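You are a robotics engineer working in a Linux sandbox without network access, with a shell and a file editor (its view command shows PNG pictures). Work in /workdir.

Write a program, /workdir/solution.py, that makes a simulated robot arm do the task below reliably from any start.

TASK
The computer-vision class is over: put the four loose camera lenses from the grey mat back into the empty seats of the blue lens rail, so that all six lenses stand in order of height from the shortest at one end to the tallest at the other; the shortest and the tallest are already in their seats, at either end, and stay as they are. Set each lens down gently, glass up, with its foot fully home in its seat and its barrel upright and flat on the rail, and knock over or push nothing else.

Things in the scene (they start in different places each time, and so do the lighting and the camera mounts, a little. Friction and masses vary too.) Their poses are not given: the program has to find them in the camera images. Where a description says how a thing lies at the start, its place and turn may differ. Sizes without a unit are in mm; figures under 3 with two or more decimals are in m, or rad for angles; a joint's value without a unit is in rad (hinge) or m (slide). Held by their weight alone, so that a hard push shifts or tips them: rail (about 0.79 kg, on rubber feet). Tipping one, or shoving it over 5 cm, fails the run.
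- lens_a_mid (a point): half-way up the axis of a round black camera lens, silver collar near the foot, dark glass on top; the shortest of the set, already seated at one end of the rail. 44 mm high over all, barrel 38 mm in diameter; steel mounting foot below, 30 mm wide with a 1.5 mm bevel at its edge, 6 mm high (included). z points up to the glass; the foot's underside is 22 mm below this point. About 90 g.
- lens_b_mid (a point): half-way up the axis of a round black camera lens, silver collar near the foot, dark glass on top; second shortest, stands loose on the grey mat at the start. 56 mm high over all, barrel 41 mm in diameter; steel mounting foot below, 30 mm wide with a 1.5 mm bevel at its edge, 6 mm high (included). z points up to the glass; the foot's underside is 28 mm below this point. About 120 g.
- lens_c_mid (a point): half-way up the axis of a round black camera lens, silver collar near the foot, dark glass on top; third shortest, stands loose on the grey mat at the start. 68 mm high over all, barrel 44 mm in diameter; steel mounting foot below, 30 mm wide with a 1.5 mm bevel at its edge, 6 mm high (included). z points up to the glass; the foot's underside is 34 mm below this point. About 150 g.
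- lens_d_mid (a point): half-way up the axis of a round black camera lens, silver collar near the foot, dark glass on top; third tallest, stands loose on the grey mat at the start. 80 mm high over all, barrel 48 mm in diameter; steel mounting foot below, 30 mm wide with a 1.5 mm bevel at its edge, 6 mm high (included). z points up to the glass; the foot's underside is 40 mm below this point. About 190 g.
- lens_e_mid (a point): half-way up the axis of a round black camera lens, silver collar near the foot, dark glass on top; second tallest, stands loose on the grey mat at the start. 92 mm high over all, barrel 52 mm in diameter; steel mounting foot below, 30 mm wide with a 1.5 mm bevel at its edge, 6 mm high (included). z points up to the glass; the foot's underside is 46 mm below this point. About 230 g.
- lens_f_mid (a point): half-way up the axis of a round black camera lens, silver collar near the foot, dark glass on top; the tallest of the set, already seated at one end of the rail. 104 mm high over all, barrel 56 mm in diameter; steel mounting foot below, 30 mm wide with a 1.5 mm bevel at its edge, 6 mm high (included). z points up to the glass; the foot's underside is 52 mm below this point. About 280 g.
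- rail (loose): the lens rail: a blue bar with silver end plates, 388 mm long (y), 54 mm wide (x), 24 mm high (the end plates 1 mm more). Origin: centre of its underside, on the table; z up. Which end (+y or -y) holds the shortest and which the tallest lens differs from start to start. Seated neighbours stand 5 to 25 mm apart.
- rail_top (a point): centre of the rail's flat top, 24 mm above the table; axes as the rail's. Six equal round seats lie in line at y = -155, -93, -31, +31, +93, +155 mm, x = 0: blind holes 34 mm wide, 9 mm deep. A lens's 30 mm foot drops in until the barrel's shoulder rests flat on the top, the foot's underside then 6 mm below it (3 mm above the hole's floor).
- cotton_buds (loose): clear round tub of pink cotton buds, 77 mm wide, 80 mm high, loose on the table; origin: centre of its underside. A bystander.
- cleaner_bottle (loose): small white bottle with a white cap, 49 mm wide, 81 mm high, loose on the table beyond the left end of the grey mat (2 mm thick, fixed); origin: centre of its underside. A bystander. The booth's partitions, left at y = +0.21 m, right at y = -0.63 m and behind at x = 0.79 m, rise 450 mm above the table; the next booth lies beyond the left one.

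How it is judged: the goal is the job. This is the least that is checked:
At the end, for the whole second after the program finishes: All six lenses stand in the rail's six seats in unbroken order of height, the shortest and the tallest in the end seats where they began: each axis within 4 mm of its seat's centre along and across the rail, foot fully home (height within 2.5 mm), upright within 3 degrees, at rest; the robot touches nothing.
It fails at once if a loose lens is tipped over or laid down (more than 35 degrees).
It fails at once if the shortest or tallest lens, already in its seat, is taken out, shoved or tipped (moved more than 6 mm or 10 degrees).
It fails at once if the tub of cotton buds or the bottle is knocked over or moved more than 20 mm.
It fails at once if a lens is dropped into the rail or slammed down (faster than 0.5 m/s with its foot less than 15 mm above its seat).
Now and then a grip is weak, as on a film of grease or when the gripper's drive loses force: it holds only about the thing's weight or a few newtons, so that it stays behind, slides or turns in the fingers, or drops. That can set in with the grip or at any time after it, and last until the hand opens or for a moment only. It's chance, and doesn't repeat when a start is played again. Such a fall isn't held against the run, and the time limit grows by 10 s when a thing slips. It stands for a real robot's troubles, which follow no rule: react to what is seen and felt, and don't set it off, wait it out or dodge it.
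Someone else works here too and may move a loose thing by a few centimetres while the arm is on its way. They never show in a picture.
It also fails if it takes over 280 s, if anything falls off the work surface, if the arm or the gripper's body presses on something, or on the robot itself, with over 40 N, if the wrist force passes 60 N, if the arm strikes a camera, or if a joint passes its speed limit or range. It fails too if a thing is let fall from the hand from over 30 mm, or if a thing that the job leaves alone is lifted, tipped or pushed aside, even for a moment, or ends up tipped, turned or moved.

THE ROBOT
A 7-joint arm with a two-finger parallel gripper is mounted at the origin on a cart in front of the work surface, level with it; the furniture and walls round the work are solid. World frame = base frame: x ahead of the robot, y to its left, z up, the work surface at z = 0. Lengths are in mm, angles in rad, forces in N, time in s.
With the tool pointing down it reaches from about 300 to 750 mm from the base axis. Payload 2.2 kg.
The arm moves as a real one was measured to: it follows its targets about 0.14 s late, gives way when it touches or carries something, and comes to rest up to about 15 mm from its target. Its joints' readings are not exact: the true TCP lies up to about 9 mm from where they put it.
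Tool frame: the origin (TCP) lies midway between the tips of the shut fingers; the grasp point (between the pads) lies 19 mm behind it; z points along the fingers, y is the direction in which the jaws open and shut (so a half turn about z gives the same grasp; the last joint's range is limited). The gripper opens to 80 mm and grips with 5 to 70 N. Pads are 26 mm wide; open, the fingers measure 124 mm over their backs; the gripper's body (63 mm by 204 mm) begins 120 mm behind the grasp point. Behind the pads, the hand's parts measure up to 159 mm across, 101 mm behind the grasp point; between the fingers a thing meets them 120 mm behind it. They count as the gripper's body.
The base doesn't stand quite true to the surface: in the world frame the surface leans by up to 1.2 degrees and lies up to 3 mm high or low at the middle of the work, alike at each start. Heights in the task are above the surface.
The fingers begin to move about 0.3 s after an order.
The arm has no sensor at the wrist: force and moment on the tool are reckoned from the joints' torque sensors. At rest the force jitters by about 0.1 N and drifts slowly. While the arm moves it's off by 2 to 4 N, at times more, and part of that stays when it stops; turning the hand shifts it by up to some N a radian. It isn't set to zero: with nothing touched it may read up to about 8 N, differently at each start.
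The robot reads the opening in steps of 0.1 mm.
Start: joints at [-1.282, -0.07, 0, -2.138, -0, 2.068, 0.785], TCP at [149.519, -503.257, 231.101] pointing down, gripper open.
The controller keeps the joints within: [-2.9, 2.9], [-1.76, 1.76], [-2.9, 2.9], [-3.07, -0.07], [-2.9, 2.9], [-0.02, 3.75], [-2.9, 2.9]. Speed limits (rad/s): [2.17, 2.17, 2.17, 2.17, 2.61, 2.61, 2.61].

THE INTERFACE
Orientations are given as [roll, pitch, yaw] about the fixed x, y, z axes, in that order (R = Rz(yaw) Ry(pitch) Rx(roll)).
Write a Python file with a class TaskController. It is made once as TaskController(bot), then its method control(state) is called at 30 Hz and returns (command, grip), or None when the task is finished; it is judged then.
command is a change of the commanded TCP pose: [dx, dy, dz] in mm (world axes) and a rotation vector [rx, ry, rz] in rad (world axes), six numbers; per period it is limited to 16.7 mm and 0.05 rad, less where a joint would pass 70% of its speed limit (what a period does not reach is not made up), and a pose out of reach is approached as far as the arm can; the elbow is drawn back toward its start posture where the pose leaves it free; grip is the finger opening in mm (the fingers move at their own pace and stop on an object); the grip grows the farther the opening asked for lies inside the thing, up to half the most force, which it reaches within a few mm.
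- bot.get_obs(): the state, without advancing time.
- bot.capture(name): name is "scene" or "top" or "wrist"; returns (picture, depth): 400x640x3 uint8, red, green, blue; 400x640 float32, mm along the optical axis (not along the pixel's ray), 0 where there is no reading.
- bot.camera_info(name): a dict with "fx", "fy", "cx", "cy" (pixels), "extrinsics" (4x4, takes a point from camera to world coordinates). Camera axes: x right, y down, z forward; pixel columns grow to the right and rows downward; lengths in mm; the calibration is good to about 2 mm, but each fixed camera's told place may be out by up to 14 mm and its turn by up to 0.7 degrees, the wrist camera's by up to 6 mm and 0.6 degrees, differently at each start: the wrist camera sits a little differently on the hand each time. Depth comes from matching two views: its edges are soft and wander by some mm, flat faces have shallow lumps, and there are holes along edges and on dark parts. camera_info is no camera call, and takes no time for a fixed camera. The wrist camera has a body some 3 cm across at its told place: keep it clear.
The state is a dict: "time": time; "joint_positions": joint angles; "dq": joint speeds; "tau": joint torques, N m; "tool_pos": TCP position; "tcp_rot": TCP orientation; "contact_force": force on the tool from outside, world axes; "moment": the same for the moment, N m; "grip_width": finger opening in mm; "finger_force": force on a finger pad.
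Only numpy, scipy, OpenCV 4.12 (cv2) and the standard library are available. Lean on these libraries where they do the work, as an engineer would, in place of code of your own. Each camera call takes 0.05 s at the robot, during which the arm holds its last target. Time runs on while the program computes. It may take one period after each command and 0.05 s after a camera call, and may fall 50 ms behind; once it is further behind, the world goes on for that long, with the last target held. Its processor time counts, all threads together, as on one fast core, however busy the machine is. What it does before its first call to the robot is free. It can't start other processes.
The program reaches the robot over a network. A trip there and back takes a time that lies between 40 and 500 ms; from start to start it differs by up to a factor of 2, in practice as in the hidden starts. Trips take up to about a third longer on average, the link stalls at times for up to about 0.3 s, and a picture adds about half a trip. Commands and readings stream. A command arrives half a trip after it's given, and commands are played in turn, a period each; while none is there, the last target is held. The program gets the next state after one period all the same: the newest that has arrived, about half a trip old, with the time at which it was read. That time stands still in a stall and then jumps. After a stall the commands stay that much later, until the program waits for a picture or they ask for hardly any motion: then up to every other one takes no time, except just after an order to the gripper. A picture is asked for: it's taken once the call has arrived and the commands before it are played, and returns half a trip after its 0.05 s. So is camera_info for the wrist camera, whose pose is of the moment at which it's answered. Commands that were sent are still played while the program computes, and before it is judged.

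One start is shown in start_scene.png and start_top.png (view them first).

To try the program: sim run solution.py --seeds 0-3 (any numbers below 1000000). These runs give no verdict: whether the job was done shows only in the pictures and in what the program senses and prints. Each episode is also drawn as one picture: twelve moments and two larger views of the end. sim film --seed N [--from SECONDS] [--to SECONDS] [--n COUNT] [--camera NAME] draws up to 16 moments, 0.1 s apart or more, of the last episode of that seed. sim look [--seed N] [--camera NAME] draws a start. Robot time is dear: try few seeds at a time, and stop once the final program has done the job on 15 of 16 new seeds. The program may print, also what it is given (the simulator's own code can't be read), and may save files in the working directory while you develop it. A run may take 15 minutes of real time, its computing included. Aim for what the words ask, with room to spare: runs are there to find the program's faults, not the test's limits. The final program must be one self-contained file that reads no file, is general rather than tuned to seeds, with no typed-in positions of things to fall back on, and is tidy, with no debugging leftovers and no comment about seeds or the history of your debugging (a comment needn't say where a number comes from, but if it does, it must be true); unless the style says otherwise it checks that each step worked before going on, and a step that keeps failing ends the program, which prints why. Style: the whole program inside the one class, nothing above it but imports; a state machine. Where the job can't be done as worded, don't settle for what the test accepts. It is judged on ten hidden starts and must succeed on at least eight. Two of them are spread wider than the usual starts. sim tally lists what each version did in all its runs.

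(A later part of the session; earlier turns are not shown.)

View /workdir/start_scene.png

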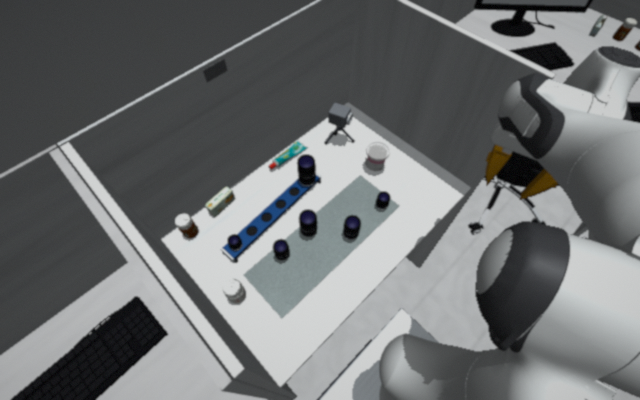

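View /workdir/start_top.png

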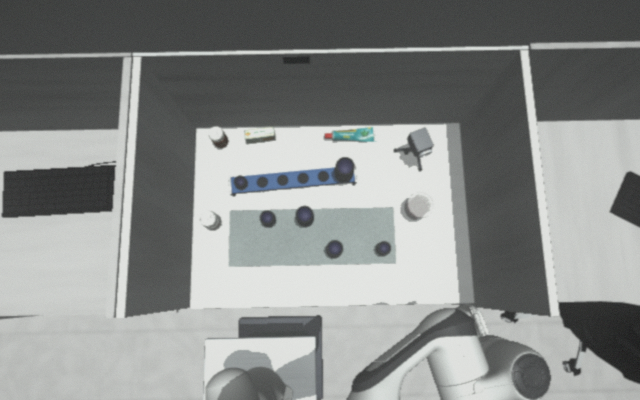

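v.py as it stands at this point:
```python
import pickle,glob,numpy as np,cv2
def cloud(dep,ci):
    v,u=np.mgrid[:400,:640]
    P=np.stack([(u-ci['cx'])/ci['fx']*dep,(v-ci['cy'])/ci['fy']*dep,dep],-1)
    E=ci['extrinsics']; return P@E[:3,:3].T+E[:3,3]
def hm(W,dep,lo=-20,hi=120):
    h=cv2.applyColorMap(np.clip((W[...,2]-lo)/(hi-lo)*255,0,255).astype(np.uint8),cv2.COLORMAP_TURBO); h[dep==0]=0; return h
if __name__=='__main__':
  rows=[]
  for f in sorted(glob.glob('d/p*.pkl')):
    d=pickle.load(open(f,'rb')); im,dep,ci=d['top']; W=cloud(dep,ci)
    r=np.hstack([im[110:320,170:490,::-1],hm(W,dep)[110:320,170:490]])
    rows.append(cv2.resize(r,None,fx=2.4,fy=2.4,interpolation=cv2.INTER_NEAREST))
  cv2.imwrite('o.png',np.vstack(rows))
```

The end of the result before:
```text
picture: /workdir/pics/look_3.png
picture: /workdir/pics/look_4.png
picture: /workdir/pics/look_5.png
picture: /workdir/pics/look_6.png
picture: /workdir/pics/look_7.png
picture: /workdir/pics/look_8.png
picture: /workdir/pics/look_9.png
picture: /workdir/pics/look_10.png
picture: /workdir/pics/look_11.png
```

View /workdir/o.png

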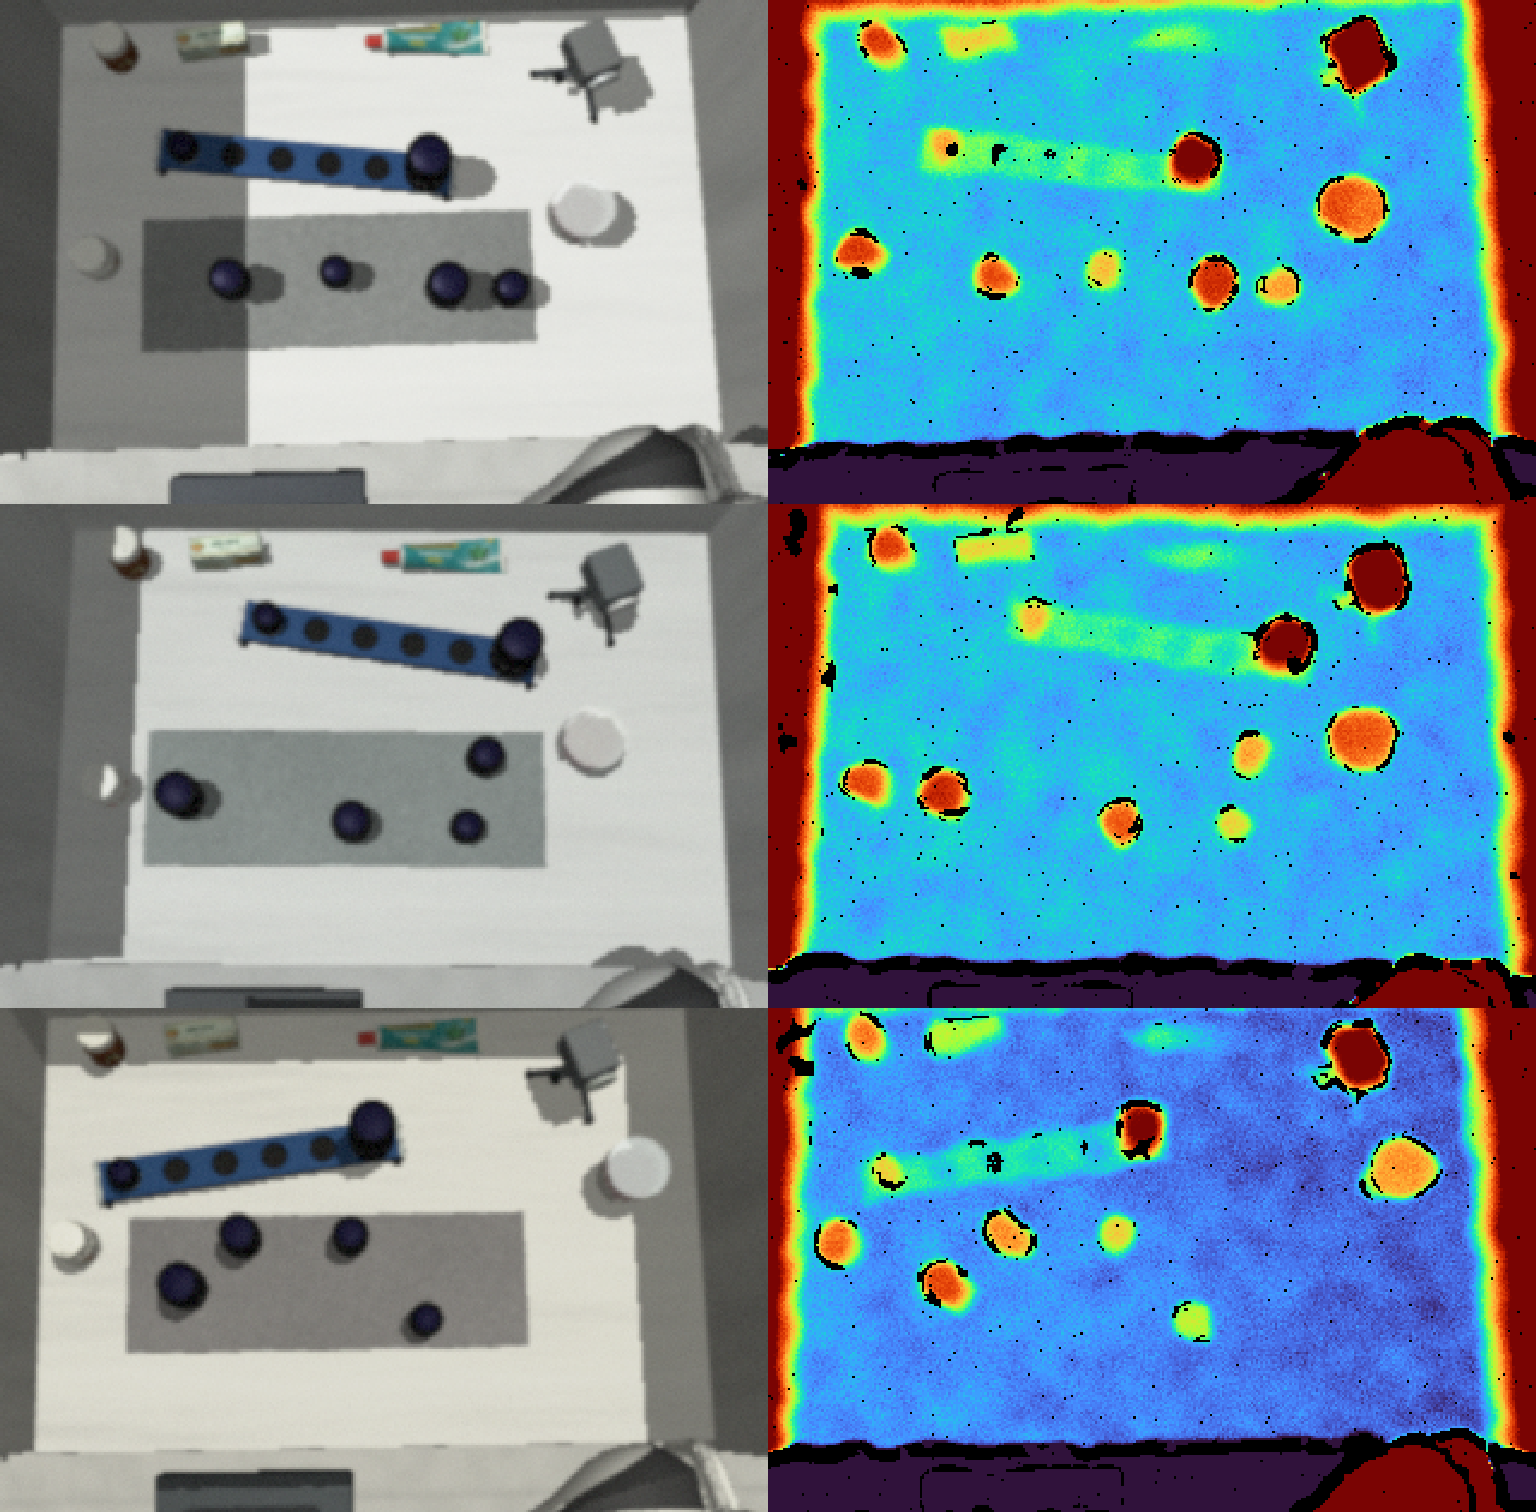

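```bash
cd /workdir; python3 -c "
import cv2,numpy as np
a=[cv2.resize(cv2.imread('pics/look_%d.png'%i)[100:330,160:500],None,fx=1.6,fy=1.6) for i in range(3,12)]
cv2.imwrite('o.png',np.vstack([np.hstack(a[i:i+3]) for i in (0,3,6)]))
import pickle,glob
from v import *
from scipy.spatial.transform import Rotation as R
d=pickle.load(open(sorted(glob.glob('d/p*'))[0],'rb'))
st=d['st'];T=np.eye(4);T[:3,:3]=R.from_euler('xyz',st['tcp_rot']).as_matrix();T[:3,3]=st['tool_pos']
np.set_printoptions(suppress=True,precision=4);print(np.linalg.inv(T)@d['wrist'][2]['extrinsics'])
im,dep,ci=d['wrist'];W=cloud(dep,ci);cv2.imwrite('o2.png',np.hstack([im[...,::-1],hm(W,dep,-20,350)]))
im,dep,ci=d['top'];W=cloud(dep,ci)
for u,v in [(230,200),(390,250),(415,130),(215,215),(413,197),(210,125),(200,290),(460,290)]: print(u,v,W[v,u])
"
```

View /workdir/o.png

View /workdir/o2.png

```text
[[   0.0004   -0.9745   -0.2246   66.4061]
 [   1.        0.0002    0.0005  -25.5225]
 [  -0.0005   -0.2246    0.9745 -184.937 ]
 [   0.        0.        0.        1.    ]]
230 200 [537.947   93.0678  21.826 ]
390 250 [ 369.6553 -391.4934   12.6872]
415 130 [ 701.8959 -465.6261  143.1391]
215 215 [482.2845 122.3807  87.45  ]
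413 197 [ 517.6963 -458.6764   80.752 ]
210 125 [758.0844 140.7204  90.1896]
200 290 [268.3322 181.5708  18.1666]
460 290 [ 254.791  -470.2072  446.9625]
```

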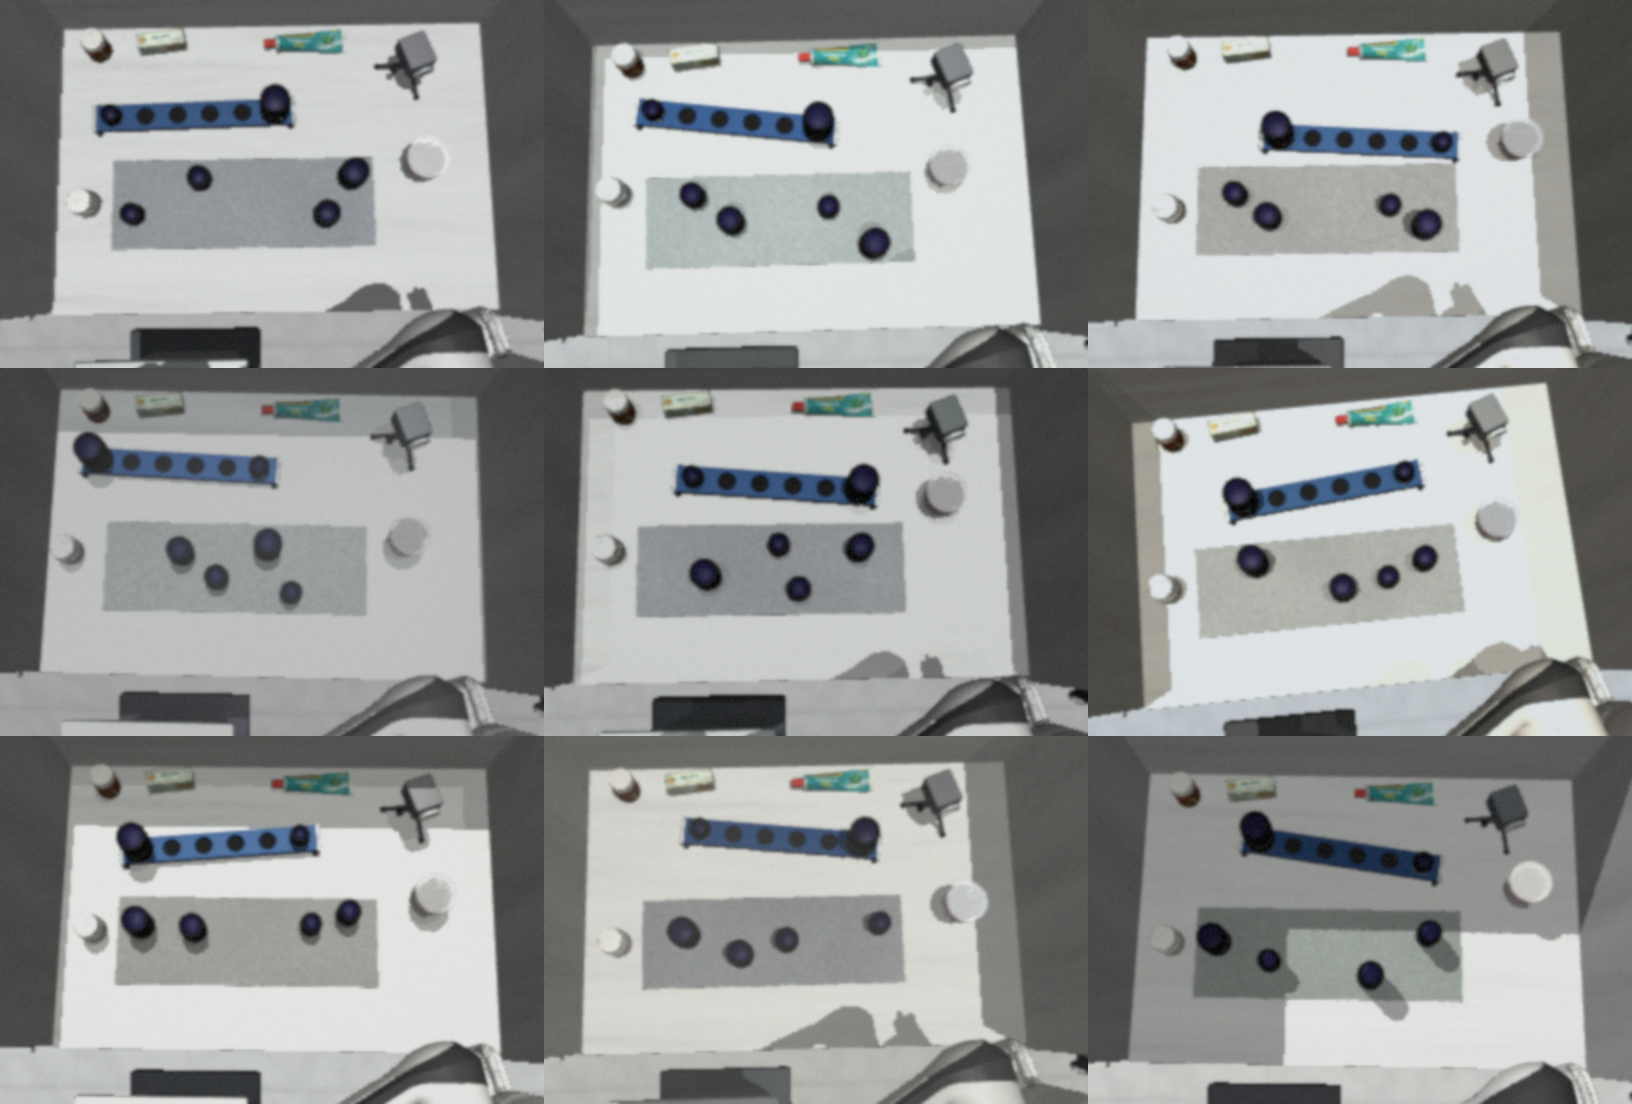

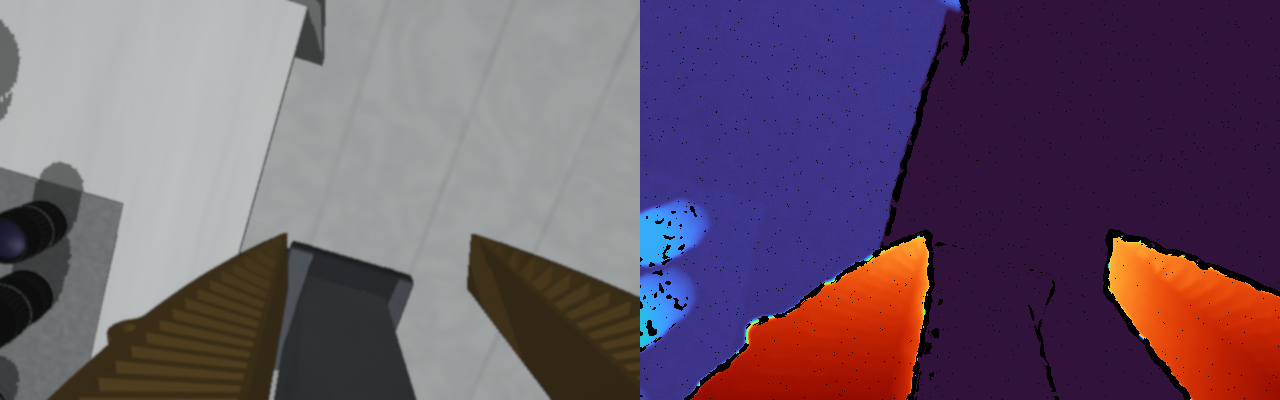

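```bash
cd /workdir; cat > probe2.py <<'E'
import numpy as np, cv2, pickle, time
from scipy.spatial.transform import Rotation as R
def cloud(dep,ci):
    v,u=np.mgrid[:400,:640]
    P=np.stack([(u-ci['cx'])/ci['fx']*dep,(v-ci['cy'])/ci['fy']*dep,dep],-1)
    E=ci['extrinsics']; return P@E[:3,:3].T+E[:3,3]
class TaskController:
    def __init__(s,bot):
        s.bot=bot; s.st=bot.get_obs(); s.p=s.st['tool_pos'].copy(); s.r=R.from_euler('xyz',s.st['tcp_rot']); s.g=80
        s.log=[]; s.pics=[]; s.gen=s.main(); s.tag=''
    def control(s,st):
        s.st=st
        try: c=next(s.gen)
        except StopIteration:
            pickle.dump((s.log,s.pics),open('d/q%d.pkl'%int(time.time()*1000),'wb')); return None
        s.log.append((s.tag,st,s.p.copy(),s.r.as_quat(),s.g))
        return c,s.g
    def wait(s,t):
        for i in range(int(t*30)): yield np.zeros(6)
    def move(s,p,yaw,v=200):
        p=np.array(p,float); r=R.from_euler('xyz',[np.pi,0,yaw]); d=p-s.p; w=(r*s.r.inv()).as_rotvec()
        n=int(30*max(1.6*np.linalg.norm(d)/v,1.6*np.linalg.norm(w)/0.9,0.4))
        f=np.diff(0.5-0.5*np.cos(np.linspace(0,np.pi,n+1)))
        for k in f:
            s.p=s.p+d*k; s.r=R.from_rotvec(w*k)*s.r; yield np.r_[d*k,w*k]
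    def rep(s,name):
        e=(R.from_euler('xyz',s.st['tcp_rot'])*s.r.inv()).as_rotvec()
        print(name,'t%.1f'%s.st['time'],(s.st['tool_pos']-s.p).round(2),np.degrees(e).round(2),s.st['contact_force'].round(1),s.st['grip_width'],round(s.st['finger_force'],1))
    def pic(s,name,cam='wrist'):
        im,dep=s.bot.capture(cam); s.pics.append((name,im,dep,s.bot.camera_info(cam),s.bot.get_obs())); s.rep(name); return s.pics[-1]
    def main(s):
        _,im,dep,ci,_=s.pic('top','top'); W=cloud(dep,ci)
        m=(W[...,0]>330)&(W[...,0]<520)&(W[...,1]>-420)&(W[...,1]<90)&(dep>0)
        z0=np.median(W[m][:,2])
        b=m&(W[...,2]>z0+40)&(im.max(2)<110)
        n,l=cv2.connectedComponents(b.astype(np.uint8))
        L=[np.median(W[l==i],0)-[0,0,z0] for i in range(1,n) if (l==i).sum()>40]
        L.sort(key=lambda a:-a[2]); print(np.round(L))
        f=im.astype(int); bl=(f[...,2]-f[...,0]>25)&(f[...,1]-f[...,0]>8)&(W[...,0]>500)&(W[...,0]<700)&(abs(W[...,2]-z0-24)<12)
        rc=W[bl].mean(0); print(rc)
        Y=-np.pi/2; a=L[0]
        yield from s.move([330,-350,260],Y); yield from s.move([450,-180,260],Y); yield from s.wait(1.5); s.pic('over')
        yield from s.move([rc[0],rc[1],200],Y); yield from s.wait(1.5); s.pic('rail200')
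        yield from s.move([a[0],a[1],200],Y); yield from s.move([a[0],a[1],130],Y); yield from s.wait(1.5); _,im,dep,ci,_=s.pic('hover')
        W=cloud(dep,ci); m=(dep>0)&(np.hypot(W[...,0]-a[0],W[...,1]-a[1])<45)&(W[...,2]>a[2]-12)&(W[...,2]<a[2]+12)
        c=(np.percentile(W[m],3,axis=0)+np.percentile(W[m],97,axis=0))/2; print(c)
        s.tag='steps'
        for ax in (0,1,2):
          for k in (2,2,2,-2,-2,-2,-2,2):
            d=np.zeros(3); d[ax]=k; p0=s.st['tool_pos'].copy()
            yield from s.move(s.p+d,Y); yield from s.wait(0.9); print(ax,k,(s.st['tool_pos']-p0).round(2))
        s.tag='servo'
        def servo(t):
            for i in range(4):
                yield from s.move(s.p+np.array(t)-s.st['tool_pos'],Y); yield from s.wait(0.9); print('  err',(s.st['tool_pos']-t).round(2))
        yield from servo([c[0],c[1],120]); s.pic('hover2')
        s.tag='down'
        yield from s.move(s.p+[0,0,-85],Y,80); yield from s.wait(1.2); print((s.st['tool_pos']-[c[0],c[1],35])); s.pic('down')
        s.tag='close'; s.g=30; yield from s.wait(2); s.pic('closed')
        s.tag='lift'
        yield from s.move(s.p+[0,0,110],Y,80); yield from s.wait(1.2); s.pic('lifted')
        p=s.p.copy()
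        yield from s.move([rc[0],rc[1],p[2]],Y); yield from s.wait(1.2); s.pic('overrail')
        yield from s.move([rc[0],rc[1],85],Y); yield from s.wait(1.2); s.pic('overrail low'); s.pic('scene','scene'); s.pic('top2','top')
        yield from s.move([rc[0],rc[1],p[2]],Y); yield from s.move(p,Y);s.tag='put'; yield from s.move(p-[0,0,100],Y,80); yield from s.move(p-[0,0,120],Y,15);yield from s.wait(1.2); s.rep('put')
        s.tag='open'; s.g=80; yield from s.wait(2);  yield from s.move(p,Y);  yield from s.wait(1); s.pic('after')
        s.g=0; yield from s.wait(2); s.pic('shut')
E
sim run probe2.py --seeds 1; cat > v2.py <<'E'
from v import *
import sys
log,pics=pickle.load(open(sorted(glob.glob('d/q*'))[-1],'rb'))
P=[p for p in pics if p[0] not in('top','top2','scene')]
for k in (0,1):
    cv2.imwrite('o%d.png'%k,np.vstack([np.hstack([(255*(p[1][...,::-1]/255)**.7).astype(np.uint8),hm(cloud(p[2],p[3]),p[2],-10,200)]) for p in P[k*5:k*5+5]]))
print([p[0] for p in P])
E
python3 v2.py
```

View /workdir/o0.png

View /workdir/o1.png

```text
seed 1: ran (91.87 s, 0.09 s of it while the program computed)
  peaks (forces smoothed over 0.04 s; joint_speed as a share of its limit): {'wrist_N': 7.17, 'joint_speed': 0.31}
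  printed:
    top t0.0 [0. 0. 0.] [0. 0. 0.] [-0.4 -2.4 -0.4] 80.497 0.0
    [[ 416.   30.   84.]
     [ 478.  -40.   72.]
     [ 479. -165.   58.]
     [ 374. -254.   48.]]
    [578.13017796 -26.03048663  26.52241933]
    over t5.5 [-3.51  1.25 -2.49] [ 0.24 -0.05  0.74] [-1.7 -2.7  0.6] 79.992 0.0
    rail200 t10.2 [-5.9   1.26 -2.4 ] [0.64 0.19 0.56] [-1.6 -2.2  0.5] 79.992 0.0
    hover t14.9 [-2.03 -1.99 -2.47] [0.13 0.54 0.7 ] [-1.4 -0.9 -0.7] 79.992 0.0
    [437.26892828  15.3855256   89.96535488]
    0 2 [0.45 1.56 0.35]
    0 2 [0.51 0.66 0.25]
    0 2 [ 1.2  -0.04  0.89]
    0 -2 [-0.01  0.19  0.02]
    0 -2 [-0.01  0.14  0.01]
    0 -2 [-0.01  0.14  0.  ]
    0 -2 [-0.02  0.13 -0.  ]
    0 2 [ 0.02 -0.15  0.01]
    1 2 [-0.14  1.82 -0.  ]
    1 2 [-0.14  1.82  0.  ]
    1 2 [-0.16  1.86 -0.  ]
    1 -2 [ 0.08 -0.93  0.01]
    1 -2 [ 0.13 -1.58 -0.  ]
    1 -2 [ 0.11 -1.36  0.01]
    1 -2 [ 0.08 -1.21 -0.01]
    1 2 [0.   0.   0.01]
    2 2 [-0. -0.  0.]
    2 2 [-0.  0. -0.]
    2 2 [ 0. -0. -0.]
    2 -2 [-0.  0.  0.]
    2 -2 [-0.  0.  0.]
    2 -2 [ 0. -0. -0.]
    2 -2 [-0.   -0.   -0.01]
    2 2 [ 0. -0.  0.]
      err [-6.07  5.03 -0.36]
      err [0.25 0.81 0.8 ]
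      err [ 0.12 -0.69  0.34]
      err [ 0.02 -1.    0.11]
    hover2 t52.6 [-5.62  5.2  -0.04] [ 0.65  0.11 -0.85] [-1.4 -2.2  0.6] 79.992 0.0
    [ 5.62162689 -2.52480799  1.71444992]
    down t57.1 [-0.02  3.67  1.56] [ 0.23  0.39 -0.86] [-0.1 -2.7 -1.3] 79.992 0.0
    closed t60.4 [0.14 3.72 1.54] [ 0.23  0.34 -0.85] [-0.9 -2.3  0.6] 49.692 34.9
    lifted t65.0 [ -0.04   5.25 -13.55] [ 0.61  0.53 -0.79] [-1.3 -3.6 -1.1] 49.692 34.9
    overrail t68.8 [-3.52  4.26 -8.92] [ 0.11  0.01 -0.73] [-1.8 -2.1 -3.3] 49.692 34.9
    overrail low t71.9 [ -3.27   2.64 -11.61] [-0.08  0.96 -0.78] [-0.  -1.9 -3.4] 49.692 34.9
    scene t71.9 [ -3.27   2.64 -11.61] [-0.08  0.96 -0.78] [-0.  -1.9 -3.4] 49.692 34.9
    top2 t71.9 [ -3.27   2.64 -11.61] [-0.08  0.96 -0.78] [-0.  -1.9 -3.4] 49.692 34.9
    put t81.7 [ 1.84 -0.78 11.38] [ 0.35 -0.02  0.63] [-4. -2.  6.] 49.692 34.9
    after t85.7 [ 2.52 -0.9  -4.66] [ 0.3  -0.13  0.68] [-1.4 -2.5 -0.9] 79.992 0.0
    shut t88.9 [ 2.51 -0.95 -4.67] [ 0.3  -0.13  0.68] [-2.  -2.4 -0.7] 0.505 0.0
seed 1 drawn, picture: /workdir/pics/film_4_1.png
1 run
['over', 'rail200', 'hover', 'hover2', 'down', 'closed', 'lifted', 'overrail', 'overrail low', 'after', 'shut']
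```

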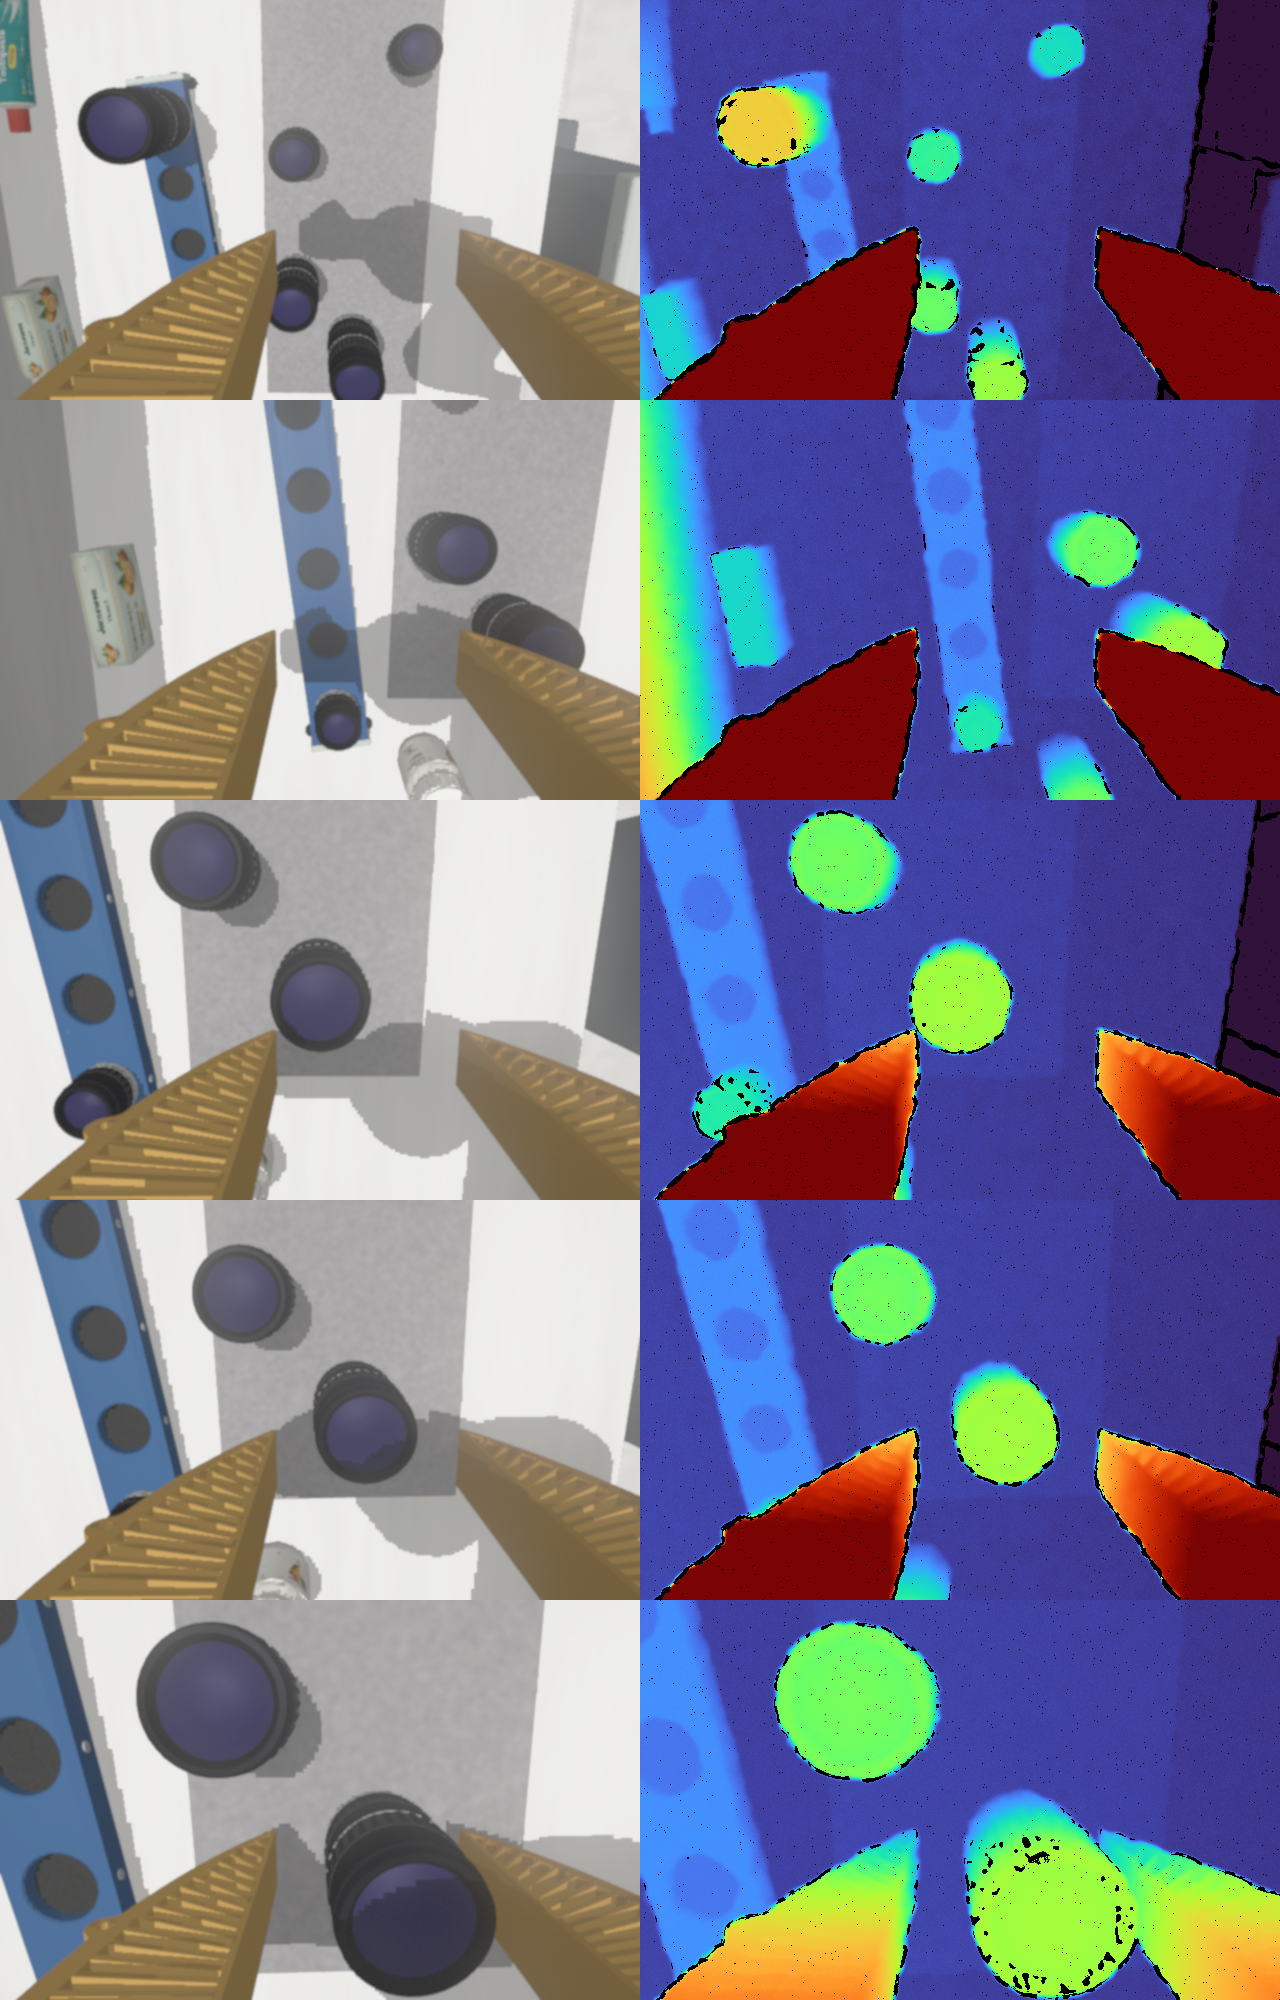

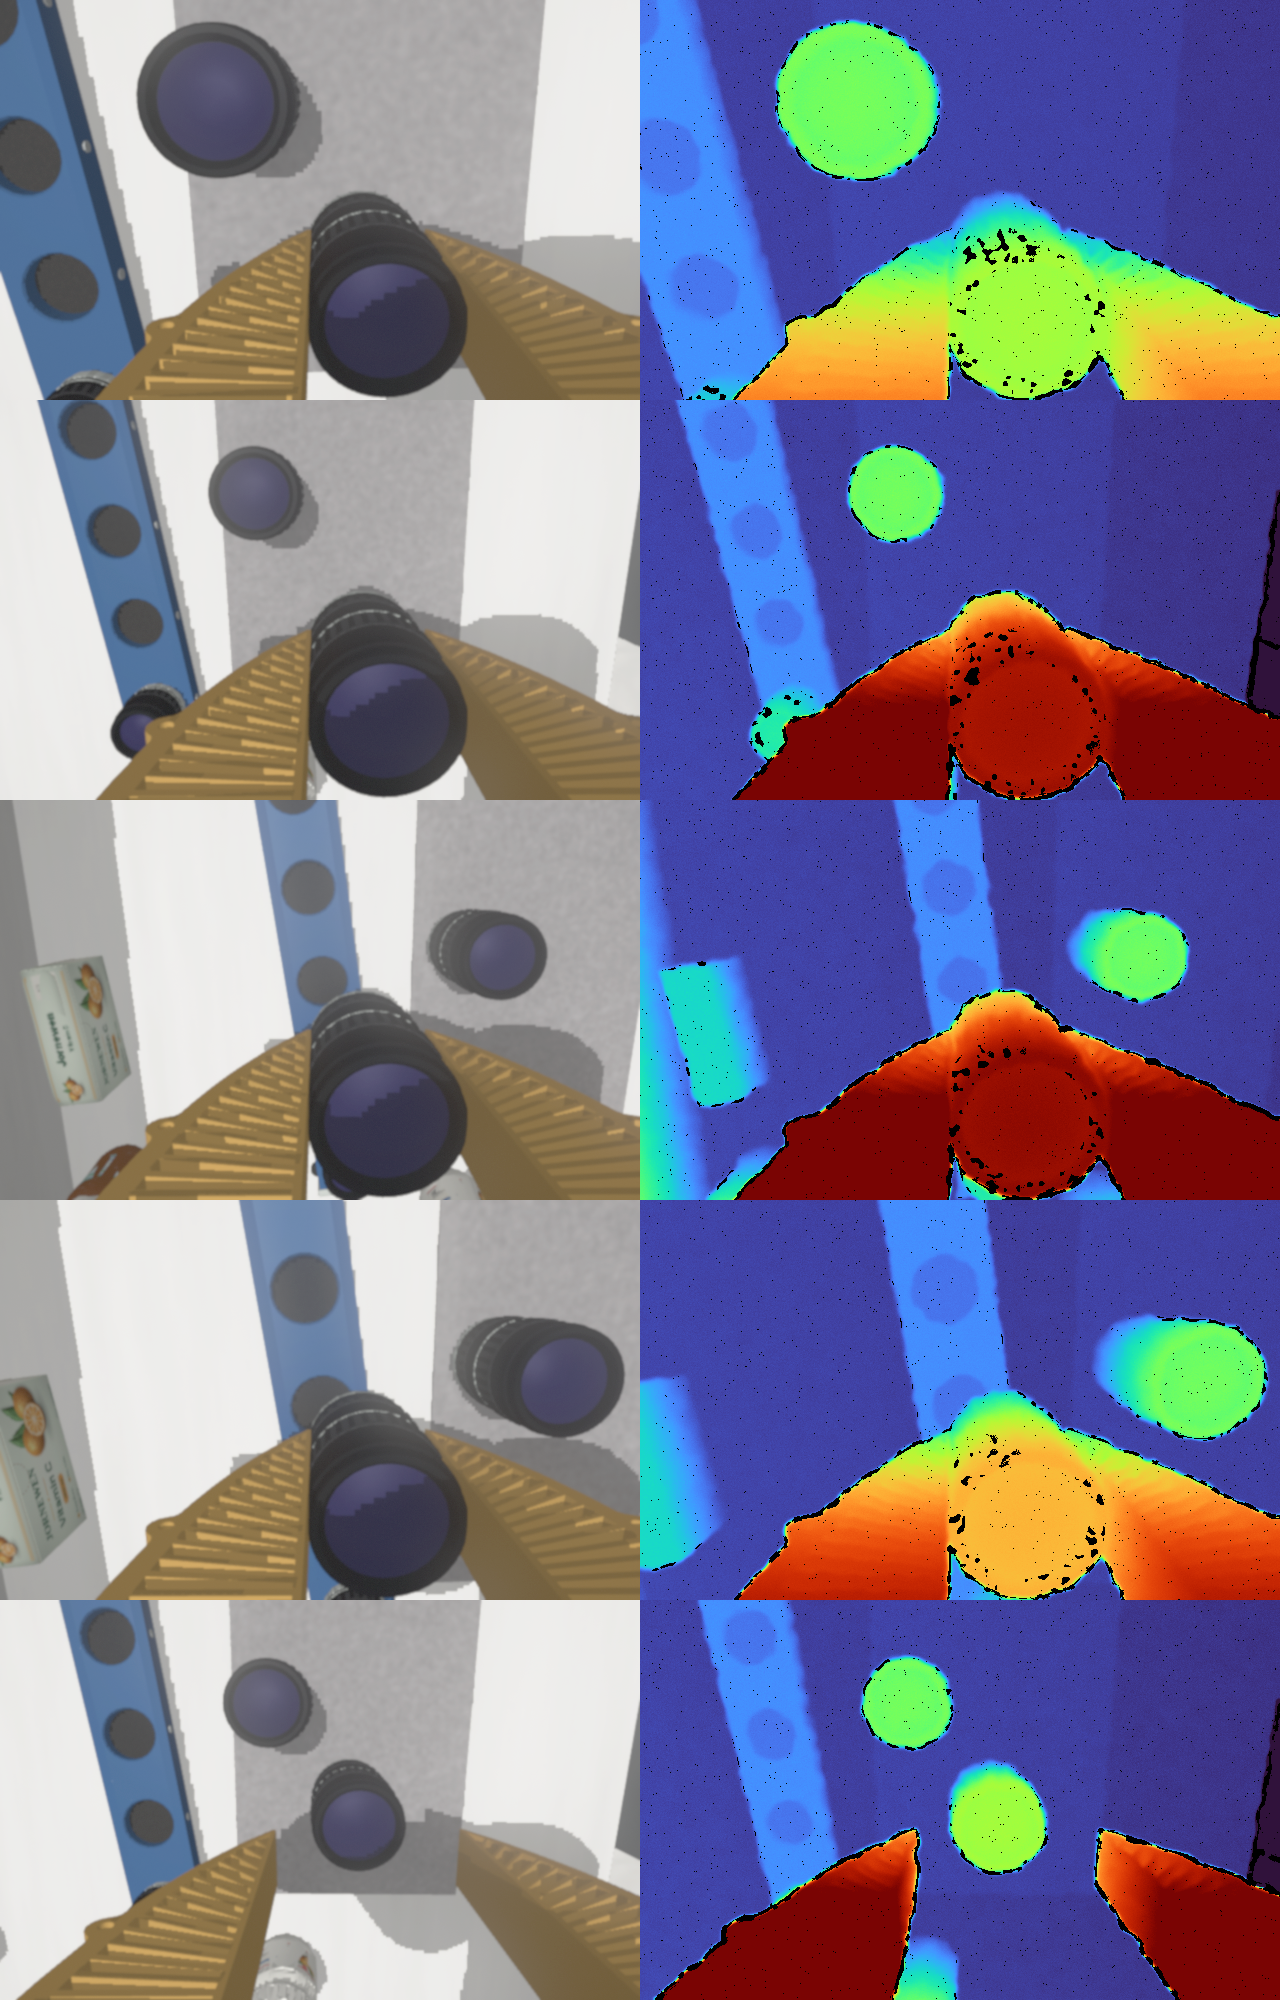

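```bash
cd /workdir; cat > kin.py <<'E'
import numpy as np
from scipy.spatial.transform import Rotation as R
DH=[(0,333,0),(0,0,-1),(0,316,1),(82.5,0,1),(-82.5,384,-1),(0,0,1),(88,0,1)]
def fk(q,L=0):
    T=np.eye(4);Z=[];O=[]
    for (a,d,al),t in zip(DH,q):
        ca,sa=np.cos(al*np.pi/2),np.sin(al*np.pi/2);c,s=np.cos(t),np.sin(t)
        T=T@np.array([[c,-s,0,a],[s*ca,c*ca,-sa,-d*sa],[s*sa,c*sa,ca,d*ca],[0,0,0,1]]);Z.append(T[:3,2]);O.append(T[:3,3])
    p=T[:3,3]+L*T[:3,2]
    J=np.array([np.r_[np.cross(z,p-o),z] for z,o in zip(Z,O)]).T
    return T,J
def plot(series,fn,W=1600,H=170):
    import cv2
    out=[]
    for name,t,ys in series:
        im=np.full((H,W,3),255,np.uint8);ys=np.atleast_2d(np.array(ys).T);lo,hi=np.nanmin(ys),np.nanmax(ys)+1e-9
        X=(t-t[0])/(t[-1]-t[0])*(W-1)
        for s in range(int(t[0])+1,int(t[-1])+1):
            x=int((s-t[0])/(t[-1]-t[0])*(W-1));cv2.line(im,(x,0),(x,H),(200,200,200) if s%5==0 else (240,240,240))
            if s%5==0: cv2.putText(im,str(s),(x,H-3),0,.4,(0,0,0))
        y0=int(H-5-(0-lo)/(hi-lo)*(H-10));cv2.line(im,(0,y0),(W,y0),(150,150,150))
        for y,c in zip(ys,[(0,0,255),(0,150,0),(255,0,0),(0,0,0)]):
            cv2.polylines(im,[np.c_[X,H-5-(y-lo)/(hi-lo)*(H-10)].astype(np.int32)],False,c)
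        cv2.putText(im,'%s [%.2f, %.2f]'%(name,lo,hi),(5,14),0,.5,(0,0,0));im[-1]=0;out.append(im)
    cv2.imwrite(fn,np.vstack(out))
E
cat > a.py <<'E'
from kin import *
import pickle,glob
np.set_printoptions(suppress=True,precision=3,linewidth=150)
log,pics=pickle.load(open(sorted(glob.glob('d/q*'))[-1],'rb'))
for k in (0,300,900,2000):
    st=log[k][1];T,_=fk(st['joint_positions']);print(T[:3,:3].T@(st['tool_pos']-T[:3,3]),(R.from_matrix(T[:3,:3]).inv()*R.from_euler('xyz',st['tcp_rot'])).as_rotvec())
L=(T[:3,:3].T@(st['tool_pos']-T[:3,3]))[2]
t=np.array([l[1]['time'] for l in log]);q=np.array([l[1]['joint_positions'] for l in log]);E=[];C=[]
D=12
for k,l in enumerate(log):
    c=log[max(k-D,0)];st=l[1];J=fk(q[k],L)[1]
    e=np.r_[c[2]-st['tool_pos'],(R.from_quat(c[3])*R.from_euler('xyz',st['tcp_rot']).inv()).as_rotvec()]
    C.append(e);E.append(np.linalg.pinv(J)@e)
E=np.array(E)*1000;C=np.array(C)
plot([('e%d mrad / q-dir'%(i+1),t,np.c_[np.clip(E[:,i],-25,25),np.clip(np.gradient(q[:,i])*30*200,-5,5)]) for i in range(7)]+[('q3',t,q[:,2]),('cart',t,np.clip(C[:,:3],-20,20)),('F',t,[l[1]['contact_force'] for l in log])],'o.png')
i0=[k for k,l in enumerate(log) if l[0]=='close'][0]
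print([(round(l[1]['grip_width'],1),round(l[1]['finger_force'],1)) for l in log[i0:i0+60:2]])
print(np.diff(t)[:100])
E
python3 a.py
```

View /workdir/o.png

```text
[ -0.   -0.  312.3] [ 0.    -0.    -0.785]
[ -0.    0.  312.3] [-0.    -0.    -0.785]
[ -0.    0.  312.3] [-0.    -0.    -0.785]
[ -0.    0.  312.3] [-0.    -0.    -0.785]
[(80.0, 0.0), (80.0, 0.0), (80.0, 0.0), (80.0, 0.0), (80.0, 0.0), (80.0, 0.0), (80.0, 0.0), (80.0, 0.0), (80.0, 0.0), (80.0, 0.0), (80.0, 0.0), (80.0, 0.0), (80.0, 0.0), (79.9, 0.0), (68.4, 0.5), (62.6, 0.5), (57.7, 0.3), (51.0, 5.4), (49.7, 34.9), (49.7, 34.9), (49.7, 34.9), (49.7, 34.9), (49.7, 34.9), (49.7, 34.9), (49.7, 34.9), (49.7, 34.9), (49.7, 34.9), (49.7, 34.9), (49.7, 34.9), (49.7, 34.9)]
[0.55  0.033 0.042 0.033 0.033 0.033 0.033 0.033 0.017 0.033 0.033 0.033 0.033 0.033 0.033 0.008 0.033 0.033 0.033 0.033 0.033 0.033 0.075 0.033
 0.033 0.033 0.025 0.    0.    0.    0.033 0.033 0.033 0.033 0.033 0.033 0.083 0.033 0.033 0.033 0.025 0.025 0.033 0.033 0.033 0.033 0.033 0.108
 0.033 0.033 0.033 0.008 0.    0.    0.    0.    0.033 0.033 0.033 0.033 0.033 0.033 0.192 0.008 0.025 0.033 0.033 0.033 0.033 0.033 0.067 0.033
 0.033 0.033 0.033 0.017 0.    0.    0.008 0.033 0.033 0.033 0.033 0.033 0.142 0.033 0.033 0.033 0.033 0.033 0.033 0.033 0.033 0.025 0.    0.025
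 0.033 0.033 0.033 0.033]
```

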